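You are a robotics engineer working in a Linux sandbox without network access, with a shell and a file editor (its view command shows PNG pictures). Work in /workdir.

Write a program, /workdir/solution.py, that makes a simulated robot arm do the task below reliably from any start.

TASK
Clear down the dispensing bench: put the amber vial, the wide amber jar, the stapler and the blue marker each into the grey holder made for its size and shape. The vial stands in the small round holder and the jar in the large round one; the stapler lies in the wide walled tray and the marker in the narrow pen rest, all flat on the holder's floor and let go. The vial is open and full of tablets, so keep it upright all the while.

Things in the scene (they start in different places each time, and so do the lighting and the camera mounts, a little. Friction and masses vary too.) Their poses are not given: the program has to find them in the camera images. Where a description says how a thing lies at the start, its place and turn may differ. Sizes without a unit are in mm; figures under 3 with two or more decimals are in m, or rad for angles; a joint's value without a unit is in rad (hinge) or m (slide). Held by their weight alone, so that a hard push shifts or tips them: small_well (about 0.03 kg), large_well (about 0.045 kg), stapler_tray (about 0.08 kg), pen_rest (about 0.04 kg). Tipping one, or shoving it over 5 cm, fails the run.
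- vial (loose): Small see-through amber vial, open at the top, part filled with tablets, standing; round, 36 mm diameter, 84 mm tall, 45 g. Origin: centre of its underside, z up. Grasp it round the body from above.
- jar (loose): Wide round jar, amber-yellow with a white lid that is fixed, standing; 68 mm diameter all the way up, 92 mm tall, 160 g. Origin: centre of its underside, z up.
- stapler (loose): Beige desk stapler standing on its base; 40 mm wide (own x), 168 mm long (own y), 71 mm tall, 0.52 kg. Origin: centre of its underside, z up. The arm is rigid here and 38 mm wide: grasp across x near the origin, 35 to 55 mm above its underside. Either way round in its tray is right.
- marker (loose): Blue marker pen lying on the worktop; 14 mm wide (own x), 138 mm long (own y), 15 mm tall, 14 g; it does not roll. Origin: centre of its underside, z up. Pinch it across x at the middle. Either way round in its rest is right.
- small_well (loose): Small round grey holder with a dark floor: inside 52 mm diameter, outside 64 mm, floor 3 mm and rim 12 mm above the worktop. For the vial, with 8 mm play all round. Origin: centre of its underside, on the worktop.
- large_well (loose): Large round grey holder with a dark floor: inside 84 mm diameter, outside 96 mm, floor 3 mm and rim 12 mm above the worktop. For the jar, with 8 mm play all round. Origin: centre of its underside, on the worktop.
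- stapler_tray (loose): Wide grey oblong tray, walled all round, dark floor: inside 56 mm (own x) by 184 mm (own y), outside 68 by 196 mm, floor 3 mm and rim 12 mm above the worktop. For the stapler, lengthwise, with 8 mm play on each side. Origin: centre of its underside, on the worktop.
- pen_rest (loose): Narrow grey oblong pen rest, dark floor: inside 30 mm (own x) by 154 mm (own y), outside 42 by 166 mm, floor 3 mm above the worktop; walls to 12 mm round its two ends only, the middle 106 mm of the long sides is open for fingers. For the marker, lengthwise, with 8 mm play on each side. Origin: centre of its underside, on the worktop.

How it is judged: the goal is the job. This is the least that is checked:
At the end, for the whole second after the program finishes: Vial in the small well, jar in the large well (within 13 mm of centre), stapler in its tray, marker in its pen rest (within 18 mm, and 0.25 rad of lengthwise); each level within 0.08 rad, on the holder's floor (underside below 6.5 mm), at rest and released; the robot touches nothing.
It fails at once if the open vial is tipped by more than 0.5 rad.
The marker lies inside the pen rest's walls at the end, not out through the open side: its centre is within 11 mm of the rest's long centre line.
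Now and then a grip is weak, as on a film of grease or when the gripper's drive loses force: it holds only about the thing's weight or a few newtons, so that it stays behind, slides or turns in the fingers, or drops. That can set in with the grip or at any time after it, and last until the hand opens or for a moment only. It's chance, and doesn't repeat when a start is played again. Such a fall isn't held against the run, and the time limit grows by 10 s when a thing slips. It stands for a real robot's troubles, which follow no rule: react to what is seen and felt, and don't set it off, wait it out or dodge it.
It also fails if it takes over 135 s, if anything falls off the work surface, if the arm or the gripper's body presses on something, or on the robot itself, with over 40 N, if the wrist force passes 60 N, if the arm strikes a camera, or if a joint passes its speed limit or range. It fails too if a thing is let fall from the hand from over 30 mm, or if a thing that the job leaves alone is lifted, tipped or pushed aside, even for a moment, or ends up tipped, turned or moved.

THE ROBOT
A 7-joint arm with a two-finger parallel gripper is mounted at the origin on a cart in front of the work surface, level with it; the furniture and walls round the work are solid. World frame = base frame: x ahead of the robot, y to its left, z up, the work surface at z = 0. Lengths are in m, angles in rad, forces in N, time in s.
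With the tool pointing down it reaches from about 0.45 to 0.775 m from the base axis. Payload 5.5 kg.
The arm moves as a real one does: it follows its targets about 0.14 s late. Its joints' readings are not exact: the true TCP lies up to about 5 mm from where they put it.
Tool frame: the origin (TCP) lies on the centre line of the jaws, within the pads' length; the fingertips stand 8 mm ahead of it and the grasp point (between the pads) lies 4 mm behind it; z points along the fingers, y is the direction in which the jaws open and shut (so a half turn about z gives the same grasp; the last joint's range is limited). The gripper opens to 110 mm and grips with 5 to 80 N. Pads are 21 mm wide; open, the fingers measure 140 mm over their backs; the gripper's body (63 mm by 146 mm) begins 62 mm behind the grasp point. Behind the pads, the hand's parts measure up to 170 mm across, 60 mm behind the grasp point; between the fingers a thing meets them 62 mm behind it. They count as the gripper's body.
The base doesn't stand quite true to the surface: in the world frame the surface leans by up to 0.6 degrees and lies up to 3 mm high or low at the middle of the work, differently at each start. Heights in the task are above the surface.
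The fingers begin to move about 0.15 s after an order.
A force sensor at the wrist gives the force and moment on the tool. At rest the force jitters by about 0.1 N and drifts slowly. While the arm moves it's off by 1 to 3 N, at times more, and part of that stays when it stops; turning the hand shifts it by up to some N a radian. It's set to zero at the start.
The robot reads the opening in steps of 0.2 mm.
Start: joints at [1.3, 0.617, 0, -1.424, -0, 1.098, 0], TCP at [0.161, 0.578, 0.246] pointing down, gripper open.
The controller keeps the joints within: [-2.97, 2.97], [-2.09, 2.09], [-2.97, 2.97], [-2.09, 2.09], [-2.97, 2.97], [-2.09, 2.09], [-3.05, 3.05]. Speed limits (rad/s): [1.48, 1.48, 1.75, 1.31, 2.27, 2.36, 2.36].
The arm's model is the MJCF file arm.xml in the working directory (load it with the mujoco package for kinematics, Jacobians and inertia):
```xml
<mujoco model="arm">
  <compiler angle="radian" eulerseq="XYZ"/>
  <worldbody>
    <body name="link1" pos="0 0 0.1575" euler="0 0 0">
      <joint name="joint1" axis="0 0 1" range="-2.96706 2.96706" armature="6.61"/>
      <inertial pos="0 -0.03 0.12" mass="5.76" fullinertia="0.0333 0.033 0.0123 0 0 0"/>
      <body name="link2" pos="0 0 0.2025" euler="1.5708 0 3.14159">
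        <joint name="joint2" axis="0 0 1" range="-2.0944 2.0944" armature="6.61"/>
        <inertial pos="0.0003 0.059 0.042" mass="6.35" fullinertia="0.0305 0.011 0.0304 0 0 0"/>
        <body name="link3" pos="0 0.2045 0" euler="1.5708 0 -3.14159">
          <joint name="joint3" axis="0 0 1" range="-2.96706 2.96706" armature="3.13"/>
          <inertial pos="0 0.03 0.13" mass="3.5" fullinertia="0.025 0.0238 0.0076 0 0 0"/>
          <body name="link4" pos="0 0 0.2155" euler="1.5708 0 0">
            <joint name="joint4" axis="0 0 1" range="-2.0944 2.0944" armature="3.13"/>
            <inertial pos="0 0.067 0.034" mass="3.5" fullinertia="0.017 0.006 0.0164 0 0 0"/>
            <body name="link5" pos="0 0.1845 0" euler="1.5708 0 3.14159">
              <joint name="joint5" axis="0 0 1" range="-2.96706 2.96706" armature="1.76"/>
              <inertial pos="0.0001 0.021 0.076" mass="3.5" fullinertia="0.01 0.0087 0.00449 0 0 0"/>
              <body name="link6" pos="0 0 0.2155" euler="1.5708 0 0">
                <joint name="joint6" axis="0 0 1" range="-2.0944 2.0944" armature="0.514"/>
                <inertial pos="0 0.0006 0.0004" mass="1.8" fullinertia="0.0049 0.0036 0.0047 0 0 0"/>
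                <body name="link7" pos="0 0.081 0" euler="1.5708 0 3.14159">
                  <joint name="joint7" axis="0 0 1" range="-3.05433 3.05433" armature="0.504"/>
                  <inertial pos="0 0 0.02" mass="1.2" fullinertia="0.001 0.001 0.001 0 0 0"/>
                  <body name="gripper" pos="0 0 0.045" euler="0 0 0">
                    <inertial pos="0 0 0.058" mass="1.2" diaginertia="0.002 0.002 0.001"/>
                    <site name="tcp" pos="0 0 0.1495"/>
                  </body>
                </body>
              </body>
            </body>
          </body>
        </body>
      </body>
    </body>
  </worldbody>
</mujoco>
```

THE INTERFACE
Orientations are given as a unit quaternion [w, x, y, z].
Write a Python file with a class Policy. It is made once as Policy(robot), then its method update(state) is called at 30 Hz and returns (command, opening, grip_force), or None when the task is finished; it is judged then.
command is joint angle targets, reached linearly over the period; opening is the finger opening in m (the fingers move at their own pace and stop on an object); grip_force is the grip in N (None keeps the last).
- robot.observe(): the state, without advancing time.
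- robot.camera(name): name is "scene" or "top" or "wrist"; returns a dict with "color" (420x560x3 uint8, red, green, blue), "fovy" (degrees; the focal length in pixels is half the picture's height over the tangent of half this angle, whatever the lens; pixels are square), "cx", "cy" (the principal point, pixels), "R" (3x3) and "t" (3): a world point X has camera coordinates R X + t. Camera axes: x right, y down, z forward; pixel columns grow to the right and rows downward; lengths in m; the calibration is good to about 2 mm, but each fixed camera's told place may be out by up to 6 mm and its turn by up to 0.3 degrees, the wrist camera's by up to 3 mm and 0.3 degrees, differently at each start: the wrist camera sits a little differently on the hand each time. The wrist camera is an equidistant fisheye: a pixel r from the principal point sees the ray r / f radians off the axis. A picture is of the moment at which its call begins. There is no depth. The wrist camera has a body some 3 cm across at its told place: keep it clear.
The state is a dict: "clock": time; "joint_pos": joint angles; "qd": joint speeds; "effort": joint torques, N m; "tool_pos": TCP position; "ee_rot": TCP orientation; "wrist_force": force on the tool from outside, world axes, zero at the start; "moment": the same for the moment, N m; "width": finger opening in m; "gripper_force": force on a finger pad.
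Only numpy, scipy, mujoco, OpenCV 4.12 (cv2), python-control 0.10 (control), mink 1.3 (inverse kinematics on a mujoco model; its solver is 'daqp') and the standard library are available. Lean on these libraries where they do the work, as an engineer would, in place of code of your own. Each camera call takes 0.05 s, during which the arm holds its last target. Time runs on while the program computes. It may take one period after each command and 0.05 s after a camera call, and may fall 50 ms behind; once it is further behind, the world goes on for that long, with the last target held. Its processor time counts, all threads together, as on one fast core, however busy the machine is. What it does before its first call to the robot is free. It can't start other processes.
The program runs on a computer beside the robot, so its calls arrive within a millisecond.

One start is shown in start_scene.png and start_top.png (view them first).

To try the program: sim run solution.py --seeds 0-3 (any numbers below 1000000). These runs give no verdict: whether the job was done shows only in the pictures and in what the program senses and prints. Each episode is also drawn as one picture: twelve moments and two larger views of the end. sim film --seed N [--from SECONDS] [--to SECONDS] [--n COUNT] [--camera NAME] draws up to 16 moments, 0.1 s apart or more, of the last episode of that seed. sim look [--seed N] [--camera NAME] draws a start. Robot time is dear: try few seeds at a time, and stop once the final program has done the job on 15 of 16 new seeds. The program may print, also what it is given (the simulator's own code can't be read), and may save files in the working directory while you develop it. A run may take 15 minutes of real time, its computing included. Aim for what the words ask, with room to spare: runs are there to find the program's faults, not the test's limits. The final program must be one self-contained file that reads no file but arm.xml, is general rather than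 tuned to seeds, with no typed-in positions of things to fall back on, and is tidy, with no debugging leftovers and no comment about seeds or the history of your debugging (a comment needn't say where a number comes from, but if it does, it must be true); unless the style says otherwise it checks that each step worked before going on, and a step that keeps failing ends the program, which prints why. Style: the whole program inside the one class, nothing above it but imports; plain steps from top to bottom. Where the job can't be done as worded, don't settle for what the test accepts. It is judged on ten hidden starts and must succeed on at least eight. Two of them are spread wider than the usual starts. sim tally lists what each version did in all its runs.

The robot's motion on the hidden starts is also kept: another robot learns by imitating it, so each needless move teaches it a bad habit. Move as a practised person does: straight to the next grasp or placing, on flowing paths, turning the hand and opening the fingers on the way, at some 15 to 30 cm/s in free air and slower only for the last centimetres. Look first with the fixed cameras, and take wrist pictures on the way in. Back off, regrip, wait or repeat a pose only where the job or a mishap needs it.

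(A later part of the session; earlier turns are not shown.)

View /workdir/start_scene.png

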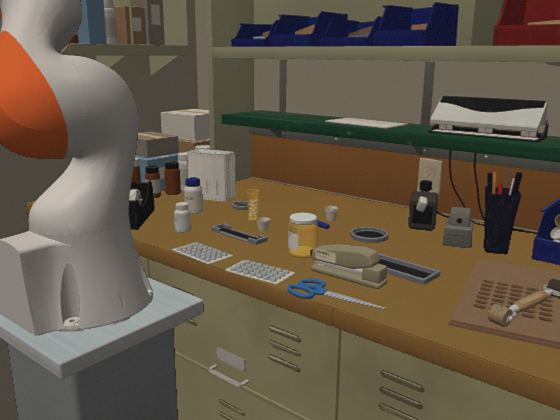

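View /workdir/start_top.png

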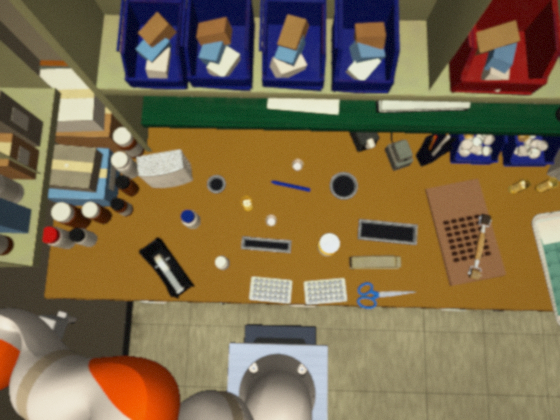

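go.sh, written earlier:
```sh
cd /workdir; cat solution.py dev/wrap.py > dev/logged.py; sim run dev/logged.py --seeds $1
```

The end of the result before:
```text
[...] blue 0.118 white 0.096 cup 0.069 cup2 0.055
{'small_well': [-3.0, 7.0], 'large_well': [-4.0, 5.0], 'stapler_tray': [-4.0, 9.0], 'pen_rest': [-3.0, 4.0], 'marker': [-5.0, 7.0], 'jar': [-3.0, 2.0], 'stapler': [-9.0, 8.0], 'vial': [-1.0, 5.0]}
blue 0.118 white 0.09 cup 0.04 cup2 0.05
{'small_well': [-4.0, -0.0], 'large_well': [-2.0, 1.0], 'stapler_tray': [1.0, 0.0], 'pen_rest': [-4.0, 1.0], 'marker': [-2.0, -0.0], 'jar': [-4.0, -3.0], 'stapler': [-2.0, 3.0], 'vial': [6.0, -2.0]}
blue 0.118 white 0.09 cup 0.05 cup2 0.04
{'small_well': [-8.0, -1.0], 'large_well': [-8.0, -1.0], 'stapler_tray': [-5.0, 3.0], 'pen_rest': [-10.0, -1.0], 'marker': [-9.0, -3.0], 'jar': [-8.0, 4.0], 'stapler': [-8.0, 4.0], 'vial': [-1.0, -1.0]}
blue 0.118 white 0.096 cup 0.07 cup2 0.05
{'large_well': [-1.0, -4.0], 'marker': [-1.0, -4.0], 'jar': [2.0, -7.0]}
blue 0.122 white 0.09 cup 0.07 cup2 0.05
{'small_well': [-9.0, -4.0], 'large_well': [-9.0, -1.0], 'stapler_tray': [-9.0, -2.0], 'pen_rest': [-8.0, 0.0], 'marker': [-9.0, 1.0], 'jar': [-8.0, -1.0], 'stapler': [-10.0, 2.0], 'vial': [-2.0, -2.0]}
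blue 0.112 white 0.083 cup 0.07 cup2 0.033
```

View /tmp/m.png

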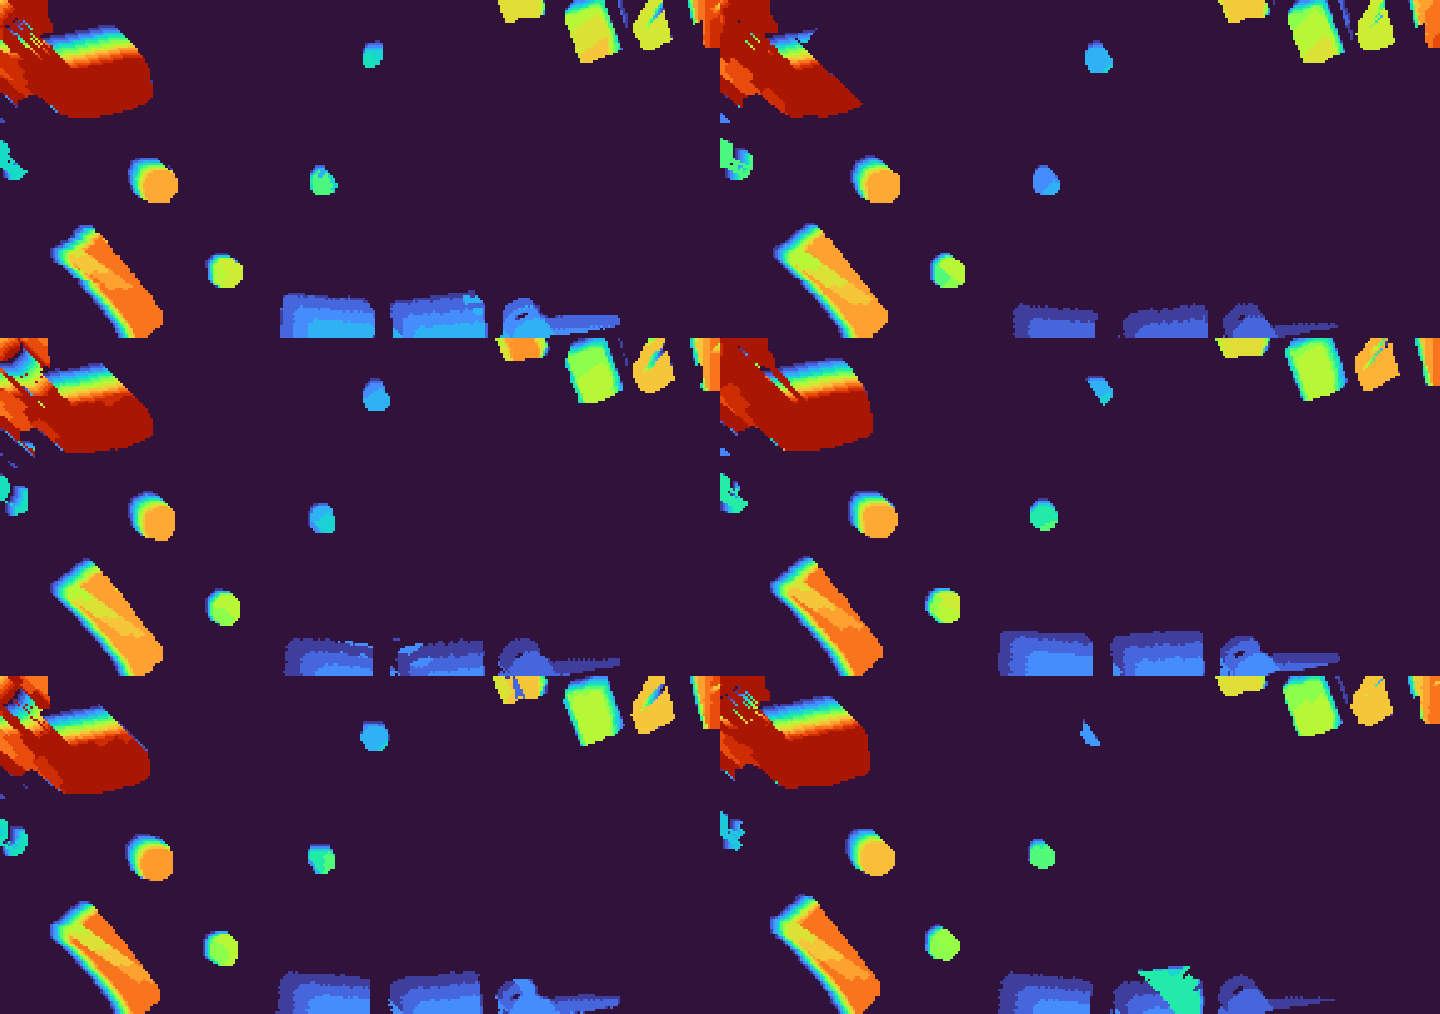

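```bash
cd /workdir; PYTHONPATH=dev python - <<'E'
from ed import *
between('        known = self.cover(top,','        solid = np.ones','''        known = [(self.pose[name], self.body(name)) for name in self.SIZE]
        masks = []
        for cam, grow in ((top, 3), (scene, 7)):
            color = cv2.blur(cam["color"], (2, 2)).astype(np.float32) + 5
            tint = color / color.sum(2, keepdims=True)
            usual = np.median(self.plan_view(cam, tint, 0)[::4, ::4].reshape(-1, 3), axis=0)
            mask, ours = np.abs(tint - usual).sum(2) > 0.16, self.cover(cam, known, 3) > 0
            # The job's own things are not clutter, but from the side they may hide some.
            mask = mask & ~ours if cam is top else mask | ours
            mask = cv2.morphologyEx(mask.astype(np.uint8), cv2.MORPH_OPEN, np.ones((3, 3)))
            masks.append(cv2.dilate(mask, np.ones((grow, grow))))
''')
rep('(0.028, 0.028, 0.045)','(0.028, 0.028, 0.025)')
save()
E
sh dev/go.sh 1; sh dev/go.sh 4; sh dev/go.sh 6-9
```

```text
seed 1: ran (33.49 s, 0.72 s of it while the program computed)
  peaks (forces smoothed over 0.04 s; joint_speed as a share of its limit): {'wrist_N': 27.9, 'joint_speed': 0.48}
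  printed:
    The stapler was not gripped: the fingers stopped at 14 mm.
    All four things are in their holders.
    LOG 0.01246
    7.17 TOUCH jar push 17.1 dz -0.1
    8.07 HOME jar True [-0.4  0.4  2.7] -0.000
    13.11 TOUCH vial push 10.1 dz -1.0
    14.01 HOME vial True [ 0.6 -0.2  2.2] -0.000
    20.04 TOUCH marker push 15.4 dz -2.6
    22.11 HOME marker True [ 1.1 -0.8  0.8] -0.003
    24.07 HOME stapler False [-399.6  149.8   -0.5] 3.211
    30.98 TOUCH stapler push 22.0 dz 1.7
    32.14 HOME stapler True [-1.4  0.4  5.1] -0.004
seed 1 drawn, picture: /workdir/pics/film_13_1.png
1 run
seed 4: ran (28.67 s, 0.67 s of it while the program computed)
  peaks (forces smoothed over 0.04 s; joint_speed as a share of its limit): {'wrist_N': 34.59, 'joint_speed': 0.7}
  printed:
    The vial was not gripped: the fingers stopped at 14 mm.
    All four things are in their holders.
    LOG 0.01748
    6.33 TOUCH jar push 24.3 dz 0.0
    7.23 HOME jar True [-0.8  0.2  3.2] 0.000
    11.77 TOUCH marker push 14.3 dz -2.1
    13.80 HOME marker True [ 2.9 -0.6  0.7] 0.003
    16.43 HOME vial False [-77.9 155.9   0.1] 0.000
    21.90 TOUCH vial push 15.6 dz -0.9
    22.80 HOME vial True [0.5 0.1 3. ] 0.000
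    26.15 TOUCH stapler push 42.1 dz 1.8
    27.32 HOME stapler True [1.1 1.1 3.7] 0.013
seed 4 drawn, picture: /workdir/pics/film_14_4.png
1 run
seed 6: ran (30.53 s, 0.58 s of it while the program computed)
  peaks (forces smoothed over 0.04 s; joint_speed as a share of its limit): {'wrist_N': 30.36, 'joint_speed': 0.7}
  printed:
    The jar was not gripped: the fingers stopped at 14 mm.
    All four things are in their holders.
    LOG -0.01540
    7.30 TOUCH vial push 13.1 dz 0.8
    8.20 HOME vial True [0.1 0.2 3. ] 0.000
    12.98 TOUCH stapler push 35.3 dz 0.7
    13.85 HOME stapler True [-0.6 -0.7  3.6] 0.002
    18.38 TOUCH marker push 17.3 dz 2.5
    20.48 HOME marker True [0.6 0.  4.3] 0.003
    22.58 HOME jar False [-132.1 -363.7    0.9] 0.000
    28.08 TOUCH jar push 3.5 dz -0.2
    29.18 HOME jar True [-0.9  0.7  2.9] 0.000
seed 7: ran (25.89 s, 0.62 s of it while the program computed)
  peaks (forces smoothed over 0.04 s; joint_speed as a share of its limit): {'wrist_N': 16.37, 'joint_speed': 0.6}
  printed:
    The stapler has moved in the fingers.
    The vial was not gripped: the fingers stopped at 14 mm.
    All four things are in their holders.
    LOG -0.00976
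    5.89 TOUCH jar push 12.9 dz 3.7
    6.76 HOME jar True [ 0.  -0.1  2.5] -0.000
    11.38 TOUCH stapler push 3.6 dz -2.0
    12.21 HOME stapler True [-0.6  0.2  2.1] 0.003
    17.07 TOUCH marker push 13.8 dz 3.1
    19.07 HOME marker True [2.3 0.2 5.1] 0.002
    19.07 HOME vial False [-120.3  166.2   -0.6] -1.689
    23.38 TOUCH vial push 8.6 dz -2.3
    24.54 HOME vial True [-0.1 -0.4  1.2] -0.000
seed 8: ran (29.64 s, 0.71 s of it while the program computed)
  peaks (forces smoothed over 0.04 s; joint_speed as a share of its limit): {'wrist_N': 32.42, 'joint_speed': 0.65}
  printed:
    The vial was not gripped: the fingers stopped at 14 mm.
    All four things are in their holders.
    LOG 0.00913
    6.67 TOUCH jar push 27.8 dz -0.5
    7.58 HOME jar True [-0.7  0.2  3.2] 0.000
    12.44 TOUCH marker push 16.4 dz -1.4
    14.47 HOME marker True [ 1.7 -0.2  1.6] -0.002
    16.44 HOME vial False [  -7.1 -108.4    0.7] 0.000
    21.38 TOUCH vial push 16.5 dz -0.9
    22.27 HOME vial True [ 0.4 -0.1  2.5] 0.000
    27.12 TOUCH stapler push 9.6 dz 1.6
    28.29 HOME stapler True [ 0.7 -1.3  5.3] 0.023
seed 9: ran (32.15 s, 0.55 s of it while the program computed)
  peaks (forces smoothed over 0.04 s; joint_speed as a share of its limit): {'wrist_N': 28.93, 'joint_speed': 0.68}
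  printed:
    The jar was not gripped: the fingers stopped at 14 mm.
    The jar slipped out of the fingers.
    All four things are in their holders.
    LOG 0.01579
    6.35 TOUCH vial push 13.4 dz -0.5
    7.28 HOME vial True [0.7 0.4 2.3] -0.000
    11.42 TOUCH marker push 4.4 dz 1.3
    13.55 HOME marker True [ 0.8 -0.4  2.7] 0.004
    15.65 HOME jar False [195.4 -38.4  -0.8] 0.000
    20.98 HOME jar False [177.4  93.8  -2.3] 0.000
    24.82 TOUCH jar push 23.9 dz -1.8
    25.75 HOME jar True [-0.3  0.5  2.4] 0.000
    29.63 TOUCH stapler push 31.0 dz 0.7
    30.80 HOME stapler True [-2.9 -1.4  4.7] 0.008
seed 6 drawn, picture: /workdir/pics/film_18_6.png
seed 7 drawn, picture: /workdir/pics/film_18_7.png
seed 8 drawn, picture: /workdir/pics/film_18_8.png
seed 9 drawn, picture: /workdir/pics/film_18_9.png
4 run
```

```bash
cd /workdir; python dev/tr.py 0.01579 11.3 15.8 | awk 'NR<14||NR%3==0'; python dev/show.py -0.00976 8 12.5; python dev/show.py 0.01579 9 26
```

View /tmp/m.png

View /tmp/m2.png

```text
11.32 xy 444.6 48.7 z 15.6 tgt 12.9 F 0.0 0.2 -0.5 M 0.01 0.00 w 14.4 g 9.0
11.35 xy 444.6 48.7 z 14.9 tgt 12.5 F -0.2 0.2 -0.7 M 0.01 0.01 w 14.4 g 9.0
11.38 xy 444.6 48.7 z 14.4 tgt 12.0 F -0.0 -0.1 -0.5 M 0.01 0.01 w 14.4 g 9.0
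11.42 xy 444.6 48.6 z 13.8 tgt 13.8 F -0.4 -0.1 3.3 M 0.02 -0.08 w 14.4 g 9.0
11.45 xy 444.7 48.6 z 13.5 tgt 13.8 F -2.6 0.0 15.0 M -0.03 0.48 w 14.4 g 9.1
11.48 xy 444.7 48.6 z 13.3 tgt 13.8 F -2.2 -0.0 14.7 M -0.01 0.46 w 14.4 g 9.1
11.52 xy 444.6 48.6 z 13.4 tgt 13.8 F -0.8 0.1 2.8 M 0.03 0.17 w 14.4 g 9.0
11.55 xy 444.6 48.6 z 13.5 tgt 13.8 F 0.1 0.1 -0.1 M 0.01 0.00 w 14.4 g 9.0
11.58 xy 444.7 48.6 z 13.6 tgt 13.8 F 0.1 0.3 0.1 M 0.01 0.00 w 14.4 g 9.0
11.62 xy 444.7 48.6 z 13.7 tgt 13.8 F -0.4 0.2 -0.2 M 0.01 0.01 w 16.0 g 0.0
11.65 xy 444.7 48.6 z 13.7 tgt 14.1 F -0.2 0.1 -0.1 M 0.00 0.00 w 22.9 g 0.0
11.68 xy 444.7 48.6 z 13.8 tgt 14.1 F -0.3 0.2 -0.0 M 0.01 0.00 w 27.7 g 0.0
11.72 xy 444.7 48.6 z 13.8 tgt 14.1 F 0.0 0.1 -0.3 M 0.01 0.01 w 30.0 g 0.0
11.78 xy 444.7 48.6 z 14.0 tgt 14.1 F -0.2 0.1 -0.1 M 0.00 0.01 w 31.8 g 0.0
11.88 xy 444.7 48.6 z 14.1 tgt 14.1 F -0.2 0.3 -0.3 M 0.01 0.01 w 23.1 g 0.0
11.98 xy 444.7 48.6 z 14.1 tgt 14.1 F -0.0 0.2 -0.3 M 0.01 0.01 w 14.4 g 12.0
12.08 xy 444.6 48.6 z 14.1 tgt 14.1 F -0.3 0.1 -0.3 M 0.01 0.01 w 15.8 g 0.0
12.18 xy 444.7 48.6 z 14.1 tgt 14.1 F -0.2 0.4 -0.0 M 0.00 0.00 w 46.7 g 0.0
12.28 xy 444.7 48.6 z 14.1 tgt 14.5 F -0.0 0.2 -0.3 M 0.02 0.00 w 79.2 g 0.0
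12.38 xy 444.6 48.6 z 14.3 tgt 18.0 F 0.2 0.4 -0.6 M 0.02 -0.00 w 85.1 g 0.0
12.48 xy 444.6 48.6 z 16.3 tgt 27.5 F -0.8 0.8 -1.4 M 0.02 0.00 w 86.0 g 0.0
12.58 xy 444.5 48.6 z 22.6 tgt 42.9 F 0.1 0.5 -1.6 M 0.01 0.00 w 86.0 g 0.0
12.68 xy 444.6 48.6 z 34.5 tgt 61.4 F 0.6 0.5 -1.5 M 0.01 0.00 w 86.0 g 0.0
12.78 xy 444.7 48.6 z 50.8 tgt 80.0 F 0.2 -0.5 -2.0 M 0.00 0.00 w 86.0 g 0.0
12.88 xy 444.8 48.6 z 68.8 tgt 98.6 F 0.2 0.1 -0.5 M 0.00 0.00 w 86.0 g 0.0
12.98 xy 444.9 48.7 z 87.3 tgt 117.2 F -0.3 0.4 0.8 M 0.02 0.01 w 86.0 g 0.0
13.08 xy 444.9 48.7 z 105.9 tgt 135.9 F -0.9 1.4 -0.1 M 0.01 0.01 w 86.0 g 0.0
13.18 xy 444.9 48.7 z 124.4 tgt 152.7 F -1.4 -0.9 0.6 M 0.01 0.00 w 86.0 g 0.0
13.28 xy 444.9 48.7 z 142.2 tgt 164.3 F 0.5 0.1 1.9 M 0.01 0.01 w 86.0 g 0.0
13.38 xy 444.9 48.7 z 156.4 tgt 169.3 F -0.2 0.2 1.0 M 0.01 0.01 w 86.0 g 0.0
13.48 xy 444.9 48.6 z 165.1 tgt 170.0 F -0.4 1.1 0.6 M 0.00 0.01 w 86.0 g 0.0
13.68 xy 444.7 48.6 z 169.7 tgt 171.0 F 0.1 0.3 -0.1 M 0.00 0.01 w 86.0 g 0.0
13.78 xy 444.6 49.0 z 170.4 tgt 177.8 F 0.2 -0.2 -0.9 M -0.03 -0.01 w 86.0 g 0.0
13.88 xy 444.1 51.5 z 174.4 tgt 192.1 F 0.3 -0.9 -1.2 M -0.07 -0.00 w 86.0 g 0.0
13.98 xy 443.0 59.1 z 184.5 tgt 208.2 F 1.0 -1.6 -0.7 M -0.08 -0.01 w 86.0 g 0.0
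14.08 xy 441.1 73.2 z 198.9 tgt 217.6 F -0.9 0.2 2.2 M -0.08 -0.01 w 86.0 g 0.0
14.18 xy 437.8 93.0 z 211.1 tgt 220.0 F -0.2 -0.2 1.6 M -0.04 -0.01 w 86.0 g 0.0
14.28 xy 432.9 116.1 z 217.4 tgt 220.0 F -0.2 0.3 0.5 M -0.02 -0.02 w 86.0 g 0.0
14.38 xy 426.4 140.4 z 219.4 tgt 220.0 F 1.3 0.2 -1.3 M -0.00 -0.02 w 86.0 g 0.0
14.48 xy 418.2 165.3 z 219.9 tgt 220.0 F 0.1 1.2 -0.2 M 0.01 -0.02 w 86.0 g 0.0
14.58 xy 408.1 190.2 z 220.0 tgt 220.0 F 1.2 -0.4 0.4 M 0.02 -0.03 w 86.0 g 0.0
14.68 xy 396.0 214.8 z 220.0 tgt 220.0 F 0.2 0.4 -0.1 M 0.03 -0.02 w 86.0 g 0.0
14.78 xy 381.8 238.5 z 220.0 tgt 220.0 F 1.3 1.1 -0.1 M 0.01 -0.03 w 86.0 g 0.0
14.88 xy 365.7 261.0 z 220.0 tgt 220.0 F -0.2 0.8 1.3 M 0.02 -0.02 w 86.0 g 0.0
14.98 xy 348.1 282.1 z 220.0 tgt 220.0 F 2.0 3.0 -0.3 M 0.03 -0.02 w 86.0 g 0.0
15.08 xy 329.3 301.5 z 220.0 tgt 220.0 F -0.9 3.5 -1.7 M 0.02 -0.00 w 86.0 g 0.0
15.18 xy 309.6 319.2 z 220.0 tgt 220.0 F 0.1 2.0 0.6 M 0.04 0.00 w 86.0 g 0.0
15.28 xy 289.5 335.2 z 220.0 tgt 220.0 F 0.6 1.7 -0.8 M 0.02 0.01 w 86.0 g 0.0
15.38 xy 270.1 349.1 z 220.0 tgt 220.0 F -1.7 1.2 -1.7 M 0.04 0.04 w 86.0 g 0.0
15.48 xy 253.9 360.0 z 220.0 tgt 220.0 F -2.5 2.3 0.0 M 0.05 0.09 w 86.0 g 0.0
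15.58 xy 242.8 367.1 z 220.0 tgt 220.0 F -2.5 2.7 0.7 M 0.05 0.08 w 86.0 g 0.0
15.73 xy 235.7 371.5 z 220.0 tgt 220.0 F -1.1 1.9 0.1 M 0.02 0.04 w 86.0 g 0.0
8.41 12 INHAND stapler [617.5 -24.3  -1. ] d [ 0.1  0.7 -2.  -0.2  7.7] sd [0.3 2.  2. ] view 0.46 sup 0.86 h 44
10.16 13 INHAND stapler [ 557.  -322.7   57.3] d [-0.2  2.5 -6.5 -0.3 47.2] sd [0.4 1.7 1.8] view 0.46 sup 0.91 h 107
10.16 14 fit stapler_tray [ 544.4 -387.2    0.7] d [0. 0. 0. 0. 0.] sd [4.3 4.3 3.4] view 0.00 sup 0.00 h 107
10.47 15 INHAND stapler [ 546.5 -374.6   44.4] d [ 0.1  1.6 -2.1 -0.6 26.9] sd [0.4 1.3 1.6] view 0.47 sup 0.91 h 94
10.47 16 fit stapler_tray [ 544.7 -385.1    0.8] d [  0.3   2.    0.1 -22.8   0. ] sd [0.5 0.9 3.4] view 0.21 sup 1.00 h 94
10.62 17 INHAND stapler [ 544.6 -383.2   29.7] d [ 0.   1.8 -2.3 -0.6 31.9] sd [0.4 1.4 1.7] view 0.46 sup 0.93 h 80
10.62 18 fit stapler_tray [ 544.4 -384.7    0.9] d [  0.    2.5   0.2 -27.5  -0. ] sd [0.5 0.6 3.4] view 0.27 sup 0.92 h 80
11.38 TOUCH stapler push 3.6 dz -2.0
12.21 19 fit stapler [ 544.8 -384.1    0.6] d [ 0.5  0.6 -0.9  2.3 -0. ] sd [0.2 0.3 1. ] view 0.86 sup 0.96 h 110
12.21 20 fit stapler_tray [ 544.7 -384.7   -1.5] d [ 0.3 -0.1 -2.4 -0.2 -0. ] sd [0.3 0.3 1.3] view 0.53 sup 1.00 h 110
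12.21 HOME stapler True [-0.6  0.2  2.1] 0.003
12.49 21 fit marker [ 418.9 -437.1   -1.4] d [ 2.2  5.4 -0.  -9.9 -0. ] sd [0.4 0.9 0.1] view 0.58 sup 1.00 h 143
9.20 12 INHAND marker [669.1   0.6  -5. ] d [-0.1 -0.  -0.9  0.5 -9.3] sd [0.3 0.8 2.7] view 0.46 sup 0.89 h 8
10.45 13 INHAND marker [507.1  35.2  93.6] d [-0.1  0.4 -1.2  0.4 -1.6] sd [0.3 0.8 2.7] view 0.46 sup 0.86 h 107
10.45 14 fit pen_rest [444.1  50.   -3.2] d [-1.8  2.7  0.4 -7.2 -0. ] sd [0.6 0.4 1.6] view 0.74 sup 0.86 h 107
10.77 15 INHAND marker [455.1  45.5  52.6] d [ -0.2  -1.3  -1.9   1.7 -21.1] sd [0.3 0.6 2.6] view 0.47 sup 0.89 h 67
10.77 16 fit pen_rest [444.6  48.6  -3. ] d [ 0.6 -1.3  0.2 -1.4  0. ] sd [0.3 0.3 1.3] view 0.54 sup 0.88 h 67
11.42 TOUCH marker push 4.4 dz 1.3
13.55 17 fit marker [444.5  47.8   0.4] d [-0.2 -0.9 -0.5  1.2 -0. ] sd [0.2 0.8 1.6] view 1.00 sup 0.96 h 168
13.55 18 fit pen_rest [444.9  48.6  -2.3] d [ 0.2 -0.   0.7 -2.3 -0. ] sd [0.2 0.3 0.9] view 1.00 sup 1.00 h 168
13.55 HOME marker True [ 0.8 -0.4  2.7] 0.004
13.55 19 fit jar [ 666.3 -169.3   -3. ] d [0. 0. 0. 0. 0.] sd [12.1 12.1  2.1] view 0.00 sup 0.00 h 169
15.65 HOME jar False [195.4 -38.4  -0.8] 0.000
18.30 20 fit large_well [ 469.5 -127.7   -2.1] d [-1.4  3.1  0.1  0.   0. ] sd [0.5 0.4 1.1] view 1.00 sup 1.00 h 214
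18.30 21 fit jar [ 664.1 -167.3   -3.8] d [-1.3  0.  -0.8 -0.   0. ] sd [0.4 0.7 1.3] view 0.75 sup 1.00 h 214
18.58 22 fit jar [ 665.2 -167.6   -4.7] d [ 1.1 -0.3 -1.  -0.   0. ] sd [0.3 0.4 0.9] view 1.00 sup 1.00 h 183
19.70 23 INHAND jar [ 666.3 -167.9   -4.4] d [ 1.1 -0.3  0.4  0.   0.5] sd [0.7 0.7 2.4] view 0.28 sup 1.00 h 50
20.98 24 fit jar [ 667.7 -159.4   -4.4] d [ 7.6  7.2 -0.9 -0.   0. ] sd [0.3 0.3 0.8] view 1.00 sup 1.00 h 168
20.98 HOME jar False [177.4  93.8  -2.3] 0.000
21.07 25 fit jar [ 667.7 -159.4   -4.6] d [ 0.  -0.  -0.2  0.   0. ] sd [0.3 0.2 0.7] view 1.00 sup 1.00 h 169
21.55 26 fit jar [ 668.2 -159.    -5.1] d [ 0.4  0.4 -0.5 -0.   0. ] sd [0.2 0.2 0.6] view 1.00 sup 1.00 h 144
22.47 27 INHAND jar [ 668.7 -159.1   -5.3] d [ 0.6 -0.1 -0.2  0.   0.3] sd [0.7 0.7 2.3] view 0.28 sup 1.00 h 50
23.62 28 INHAND jar [ 532.  -137.7   49.9] d [ 0.6 -0.1 -0.1  0.   0.3] sd [0.7 0.7 2.3] view 0.28 sup 1.00 h 105
23.62 29 fit large_well [ 469.9 -128.4   -1.4] d [ 0.4 -0.6  0.7  0.   0. ] sd [0.3 0.2 0.7] view 0.80 sup 1.00 h 105
23.93 30 INHAND jar [ 481.1 -130.    44.3] d [ 0.6 -0.1 -0.1  0.   0.3] sd [0.7 0.7 2.3] view 0.28 sup 1.00 h 99
23.93 31 fit large_well [ 470.6 -129.5   -1.4] d [ 0.7 -1.1 -0.  -0.   0. ] sd [0.2 0.2 0.8] view 0.58 sup 1.00 h 99
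24.82 TOUCH jar push 23.9 dz -1.8
25.75 32 fit jar [ 471.3 -129.2    1.1] d [ 0.5  0.3  1.5  0.  -0. ] sd [0.2 0.2 0.5] view 1.00 sup 1.00 h 129
25.75 33 fit large_well [ 471.2 -129.8   -1.3] d [ 0.6 -0.3  0.1 -0.   0. ] sd [0.3 0.3 0.9] view 0.53 sup 1.00 h 129
25.75 HOME jar True [-0.3  0.5  2.4] 0.000
```

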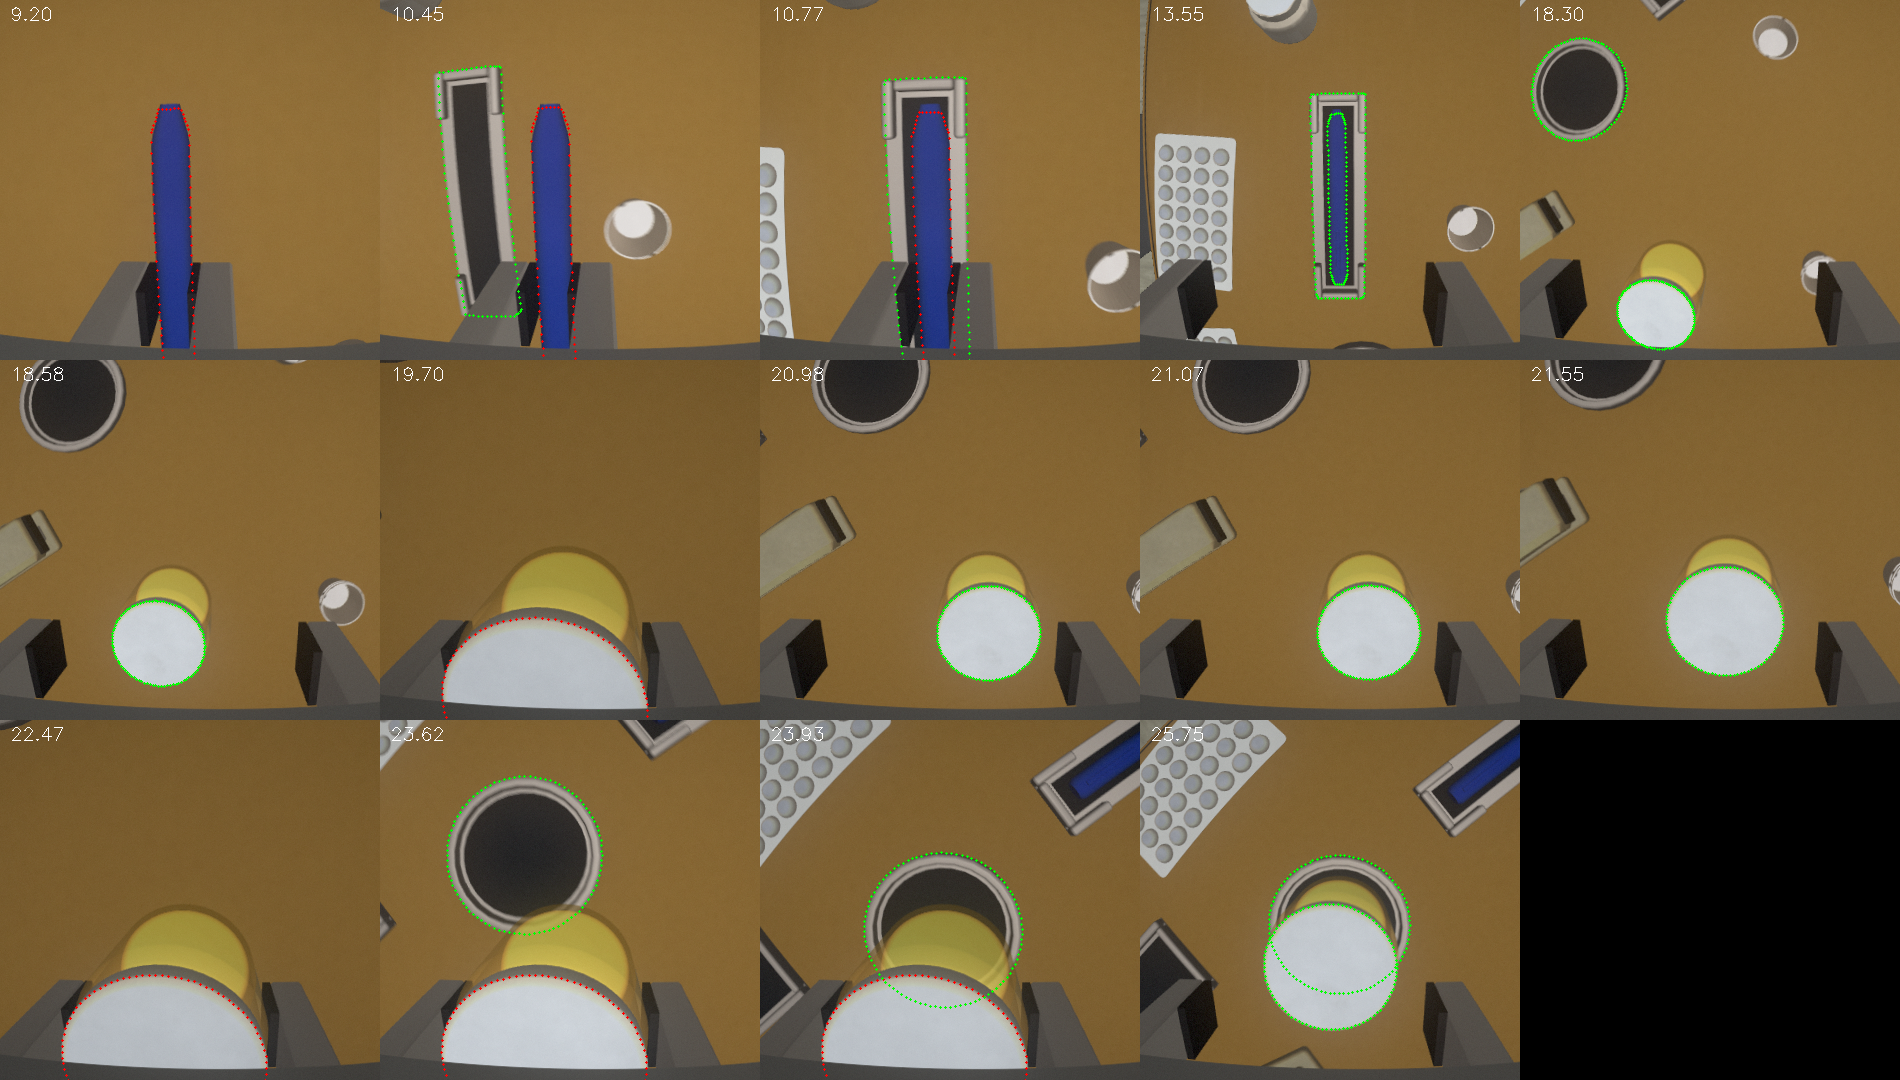

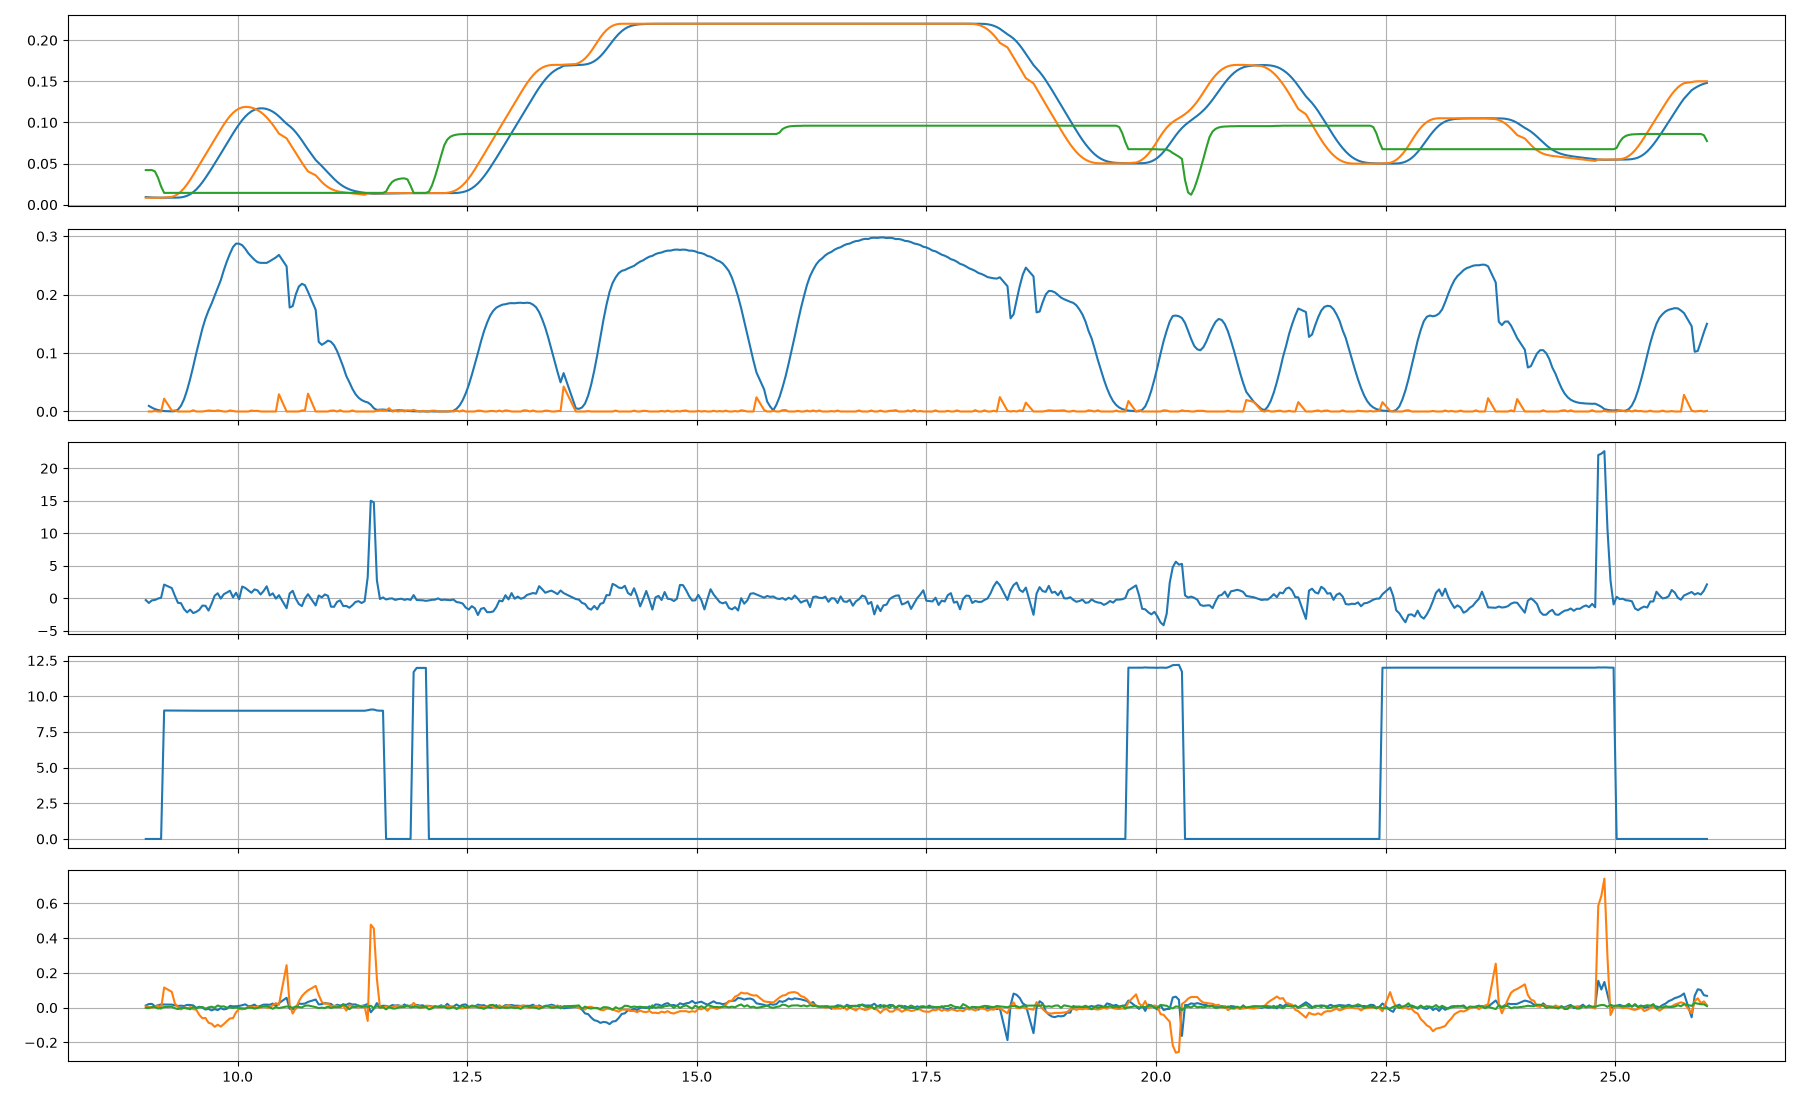

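```bash
cd /workdir; PYTHONPATH=dev python - <<'E'
from ed import *
rep('''            if not looks and not seen:
                return "is not where it was expected"
            if not looks and self.push() > 7:''','''            if looks:
                continue
            if not seen:
                return "is not where it was expected"
            if self.push() > 7:''')
rep("if abs(slip[2]) > 0.004 or abs(slip[4]) > 0.07:","if abs(slip[2]) > (0.003 if self.held in self.ROUND else 0.007) or abs(slip[4]) > 0.09:")
save()
E
sh dev/go.sh 17-24 | grep -v drawn
```

```text
seed 17: ran (25.64 s, 0.51 s of it while the program computed)
  peaks (forces smoothed over 0.04 s; joint_speed as a share of its limit): {'wrist_N': 15.1, 'joint_speed': 0.67}
  printed:
    All four things are in their holders.
    LOG 0.02166
    8.07 TOUCH stapler push 2.7 dz -2.1
    8.94 HOME stapler True [-1.2 -1.2  0.3] 0.004
    13.94 TOUCH marker push 16.1 dz 3.2
    14.64 HOME marker True [0.7 0.1 4.5] -0.002
    18.31 TOUCH vial push 14.7 dz 0.8
    19.21 HOME vial True [ 1.7 -0.2  3.6] -0.000
    23.16 TOUCH jar push 13.3 dz -0.6
    24.29 HOME jar True [0.7 0.4 2.3] -0.000
seed 18: ran (29.18 s, 0.52 s of it while the program computed)
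  peaks (forces smoothed over 0.04 s; joint_speed as a share of its limit): {'wrist_N': 30.81, 'joint_speed': 0.58}
  printed:
    The marker slipped out of the fingers.
    All four things are in their holders.
    LOG 0.02524
    7.23 TOUCH vial push 12.3 dz -0.1
    8.13 HOME vial True [-1.  -0.4  3.3] 0.000
    12.53 TOUCH jar push 7.2 dz 0.8
    13.43 HOME jar True [ 0.7 -0.   4. ] -0.000
    16.73 HOME marker False [268.7 -42.1  -0. ] -0.371
    21.12 TOUCH marker push 15.8 dz 0.4
    21.82 HOME marker True [0.  0.1 3. ] -0.002
    26.65 TOUCH stapler push 40.7 dz 6.4
    27.83 HOME stapler True [-2.1  0.9  5.3] -0.002
seed 19: ran (26.83 s, 0.53 s of it while the program computed)
  peaks (forces smoothed over 0.04 s; joint_speed as a share of its limit): {'wrist_N': 27.08, 'joint_speed': 0.6}
  printed:
    All four things are in their holders.
    LOG 0.01724
    7.23 TOUCH jar push 2.6 dz -0.6
    8.17 HOME jar True [-0.5  0.4  3. ] 0.000
    13.02 TOUCH stapler push 30.7 dz -1.9
    13.88 HOME stapler True [0.8 0.9 2.7] 0.001
    19.05 TOUCH marker push 15.9 dz -2.3
    19.78 HOME marker True [-1.6 -1.   0.3] 0.003
    24.35 TOUCH vial push 6.2 dz 2.4
    25.48 HOME vial True [-1.7  0.5  4. ] 0.000
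seed 20: ran (28.72 s, 0.6 s of it while the program computed)
  peaks (forces smoothed over 0.04 s; joint_speed as a share of its limit): {'wrist_N': 43.04, 'joint_speed': 0.65}
  printed:
    LOG -0.00510
    7.67 TOUCH jar push 24.5 dz -4.9
    8.60 HOME jar True [-1.2 -1.2 -2.4] 0.000
    14.68 TOUCH marker push 25.4 dz -3.2
    All four things are in their holders.
    LOG -0.00510
    7.67 TOUCH jar push 24.5 dz -4.9
    8.60 HOME jar True [-1.2 -1.2 -2.4] 0.000
    14.68 TOUCH marker push 25.4 dz -3.2
    15.42 HOME marker True [-2.1 -6.6  0.8] 0.002
    20.72 TOUCH stapler push 18.6 dz -1.5
    21.58 HOME stapler True [-0.3  0.5  3.5] 0.000
    26.20 TOUCH vial push 12.0 dz -1.4
    27.37 HOME vial True [-0.3 -0.1  1.7] 0.000
seed 21: ran (29.34 s, 0.62 s of it while the program computed)
  peaks (forces smoothed over 0.04 s; joint_speed as a share of its limit): {'wrist_N': 20.19, 'joint_speed': 0.52}
  printed:
    All four things are in their holders.
    LOG -0.01459
    8.91 TOUCH stapler push 2.9 dz 0.3
    9.78 HOME stapler True [-1.5  0.5  1.4] 0.001
    14.36 TOUCH jar push 21.0 dz -0.9
    15.26 HOME jar True [0.2 0.9 2.4] -0.000
    21.31 TOUCH marker push 14.3 dz -0.1
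    22.01 HOME marker True [ 1.8 -0.1  2.3] -0.000
    26.82 TOUCH vial push 14.5 dz -0.4
    27.99 HOME vial True [0.2 0.4 2.3] 0.000
seed 22: ran (24.47 s, 0.64 s of it while the program computed)
  peaks (forces smoothed over 0.04 s; joint_speed as a share of its limit): {'wrist_N': 19.85, 'joint_speed': 0.62}
  printed:
    All four things are in their holders.
    LOG -0.00201
    6.28 TOUCH vial push 11.5 dz 0.3
    7.17 HOME vial True [-0.3 -0.1  2.5] -0.000
    12.56 TOUCH marker push 15.4 dz -2.6
    13.29 HOME marker True [ 0.4 -0.9 -0.2] -0.006
    17.16 TOUCH jar push 19.4 dz -0.1
    18.09 HOME jar True [0.3 0.8 2.8] 0.000
    21.96 TOUCH stapler push 2.9 dz 1.1
    23.12 HOME stapler True [0.9 1.3 4.2] -0.008
seed 23: ran (24.04 s, 0.49 s of it while the program computed)
  peaks (forces smoothed over 0.04 s; joint_speed as a share of its limit): {'wrist_N': 22.2, 'joint_speed': 0.66}
  printed:
    All four things are in their holders.
    LOG -0.02992
    6.46 TOUCH vial push 18.9 dz -0.4
    7.36 HOME vial True [0.7 0.1 2.1] -0.000
    11.72 TOUCH marker push 17.5 dz -0.4
    12.43 HOME marker True [-1.1 -0.4  2.3] -0.002
    17.09 TOUCH jar push 16.4 dz 0.4
    17.99 HOME jar True [-0.8  0.5  4.1] -0.000
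    21.52 TOUCH stapler push 7.2 dz 0.6
    22.69 HOME stapler True [1.2 0.7 4.9] -0.000
seed 24: ran (27.67 s, 0.58 s of it while the program computed)
  peaks (forces smoothed over 0.04 s; joint_speed as a share of its limit): {'wrist_N': 31.02, 'joint_speed': 0.47}
  printed:
    The marker has moved in the fingers.
    All four things are in their holders.
    LOG 0.02109
    7.28 TOUCH jar push 16.4 dz -1.9
    8.22 HOME jar True [-0.3  0.3  1.6] -0.000
    13.15 TOUCH marker push 17.1 dz 4.7
    13.90 HOME marker True [ 0.1 -0.1  5.3] 0.003
    19.80 TOUCH stapler push 39.1 dz 3.1
    20.67 HOME stapler True [0.9 0.2 5.2] -0.004
    25.18 TOUCH vial push 6.0 dz 1.3
    26.32 HOME vial True [-0.1  0.2  3.4] -0.000
8 run
```

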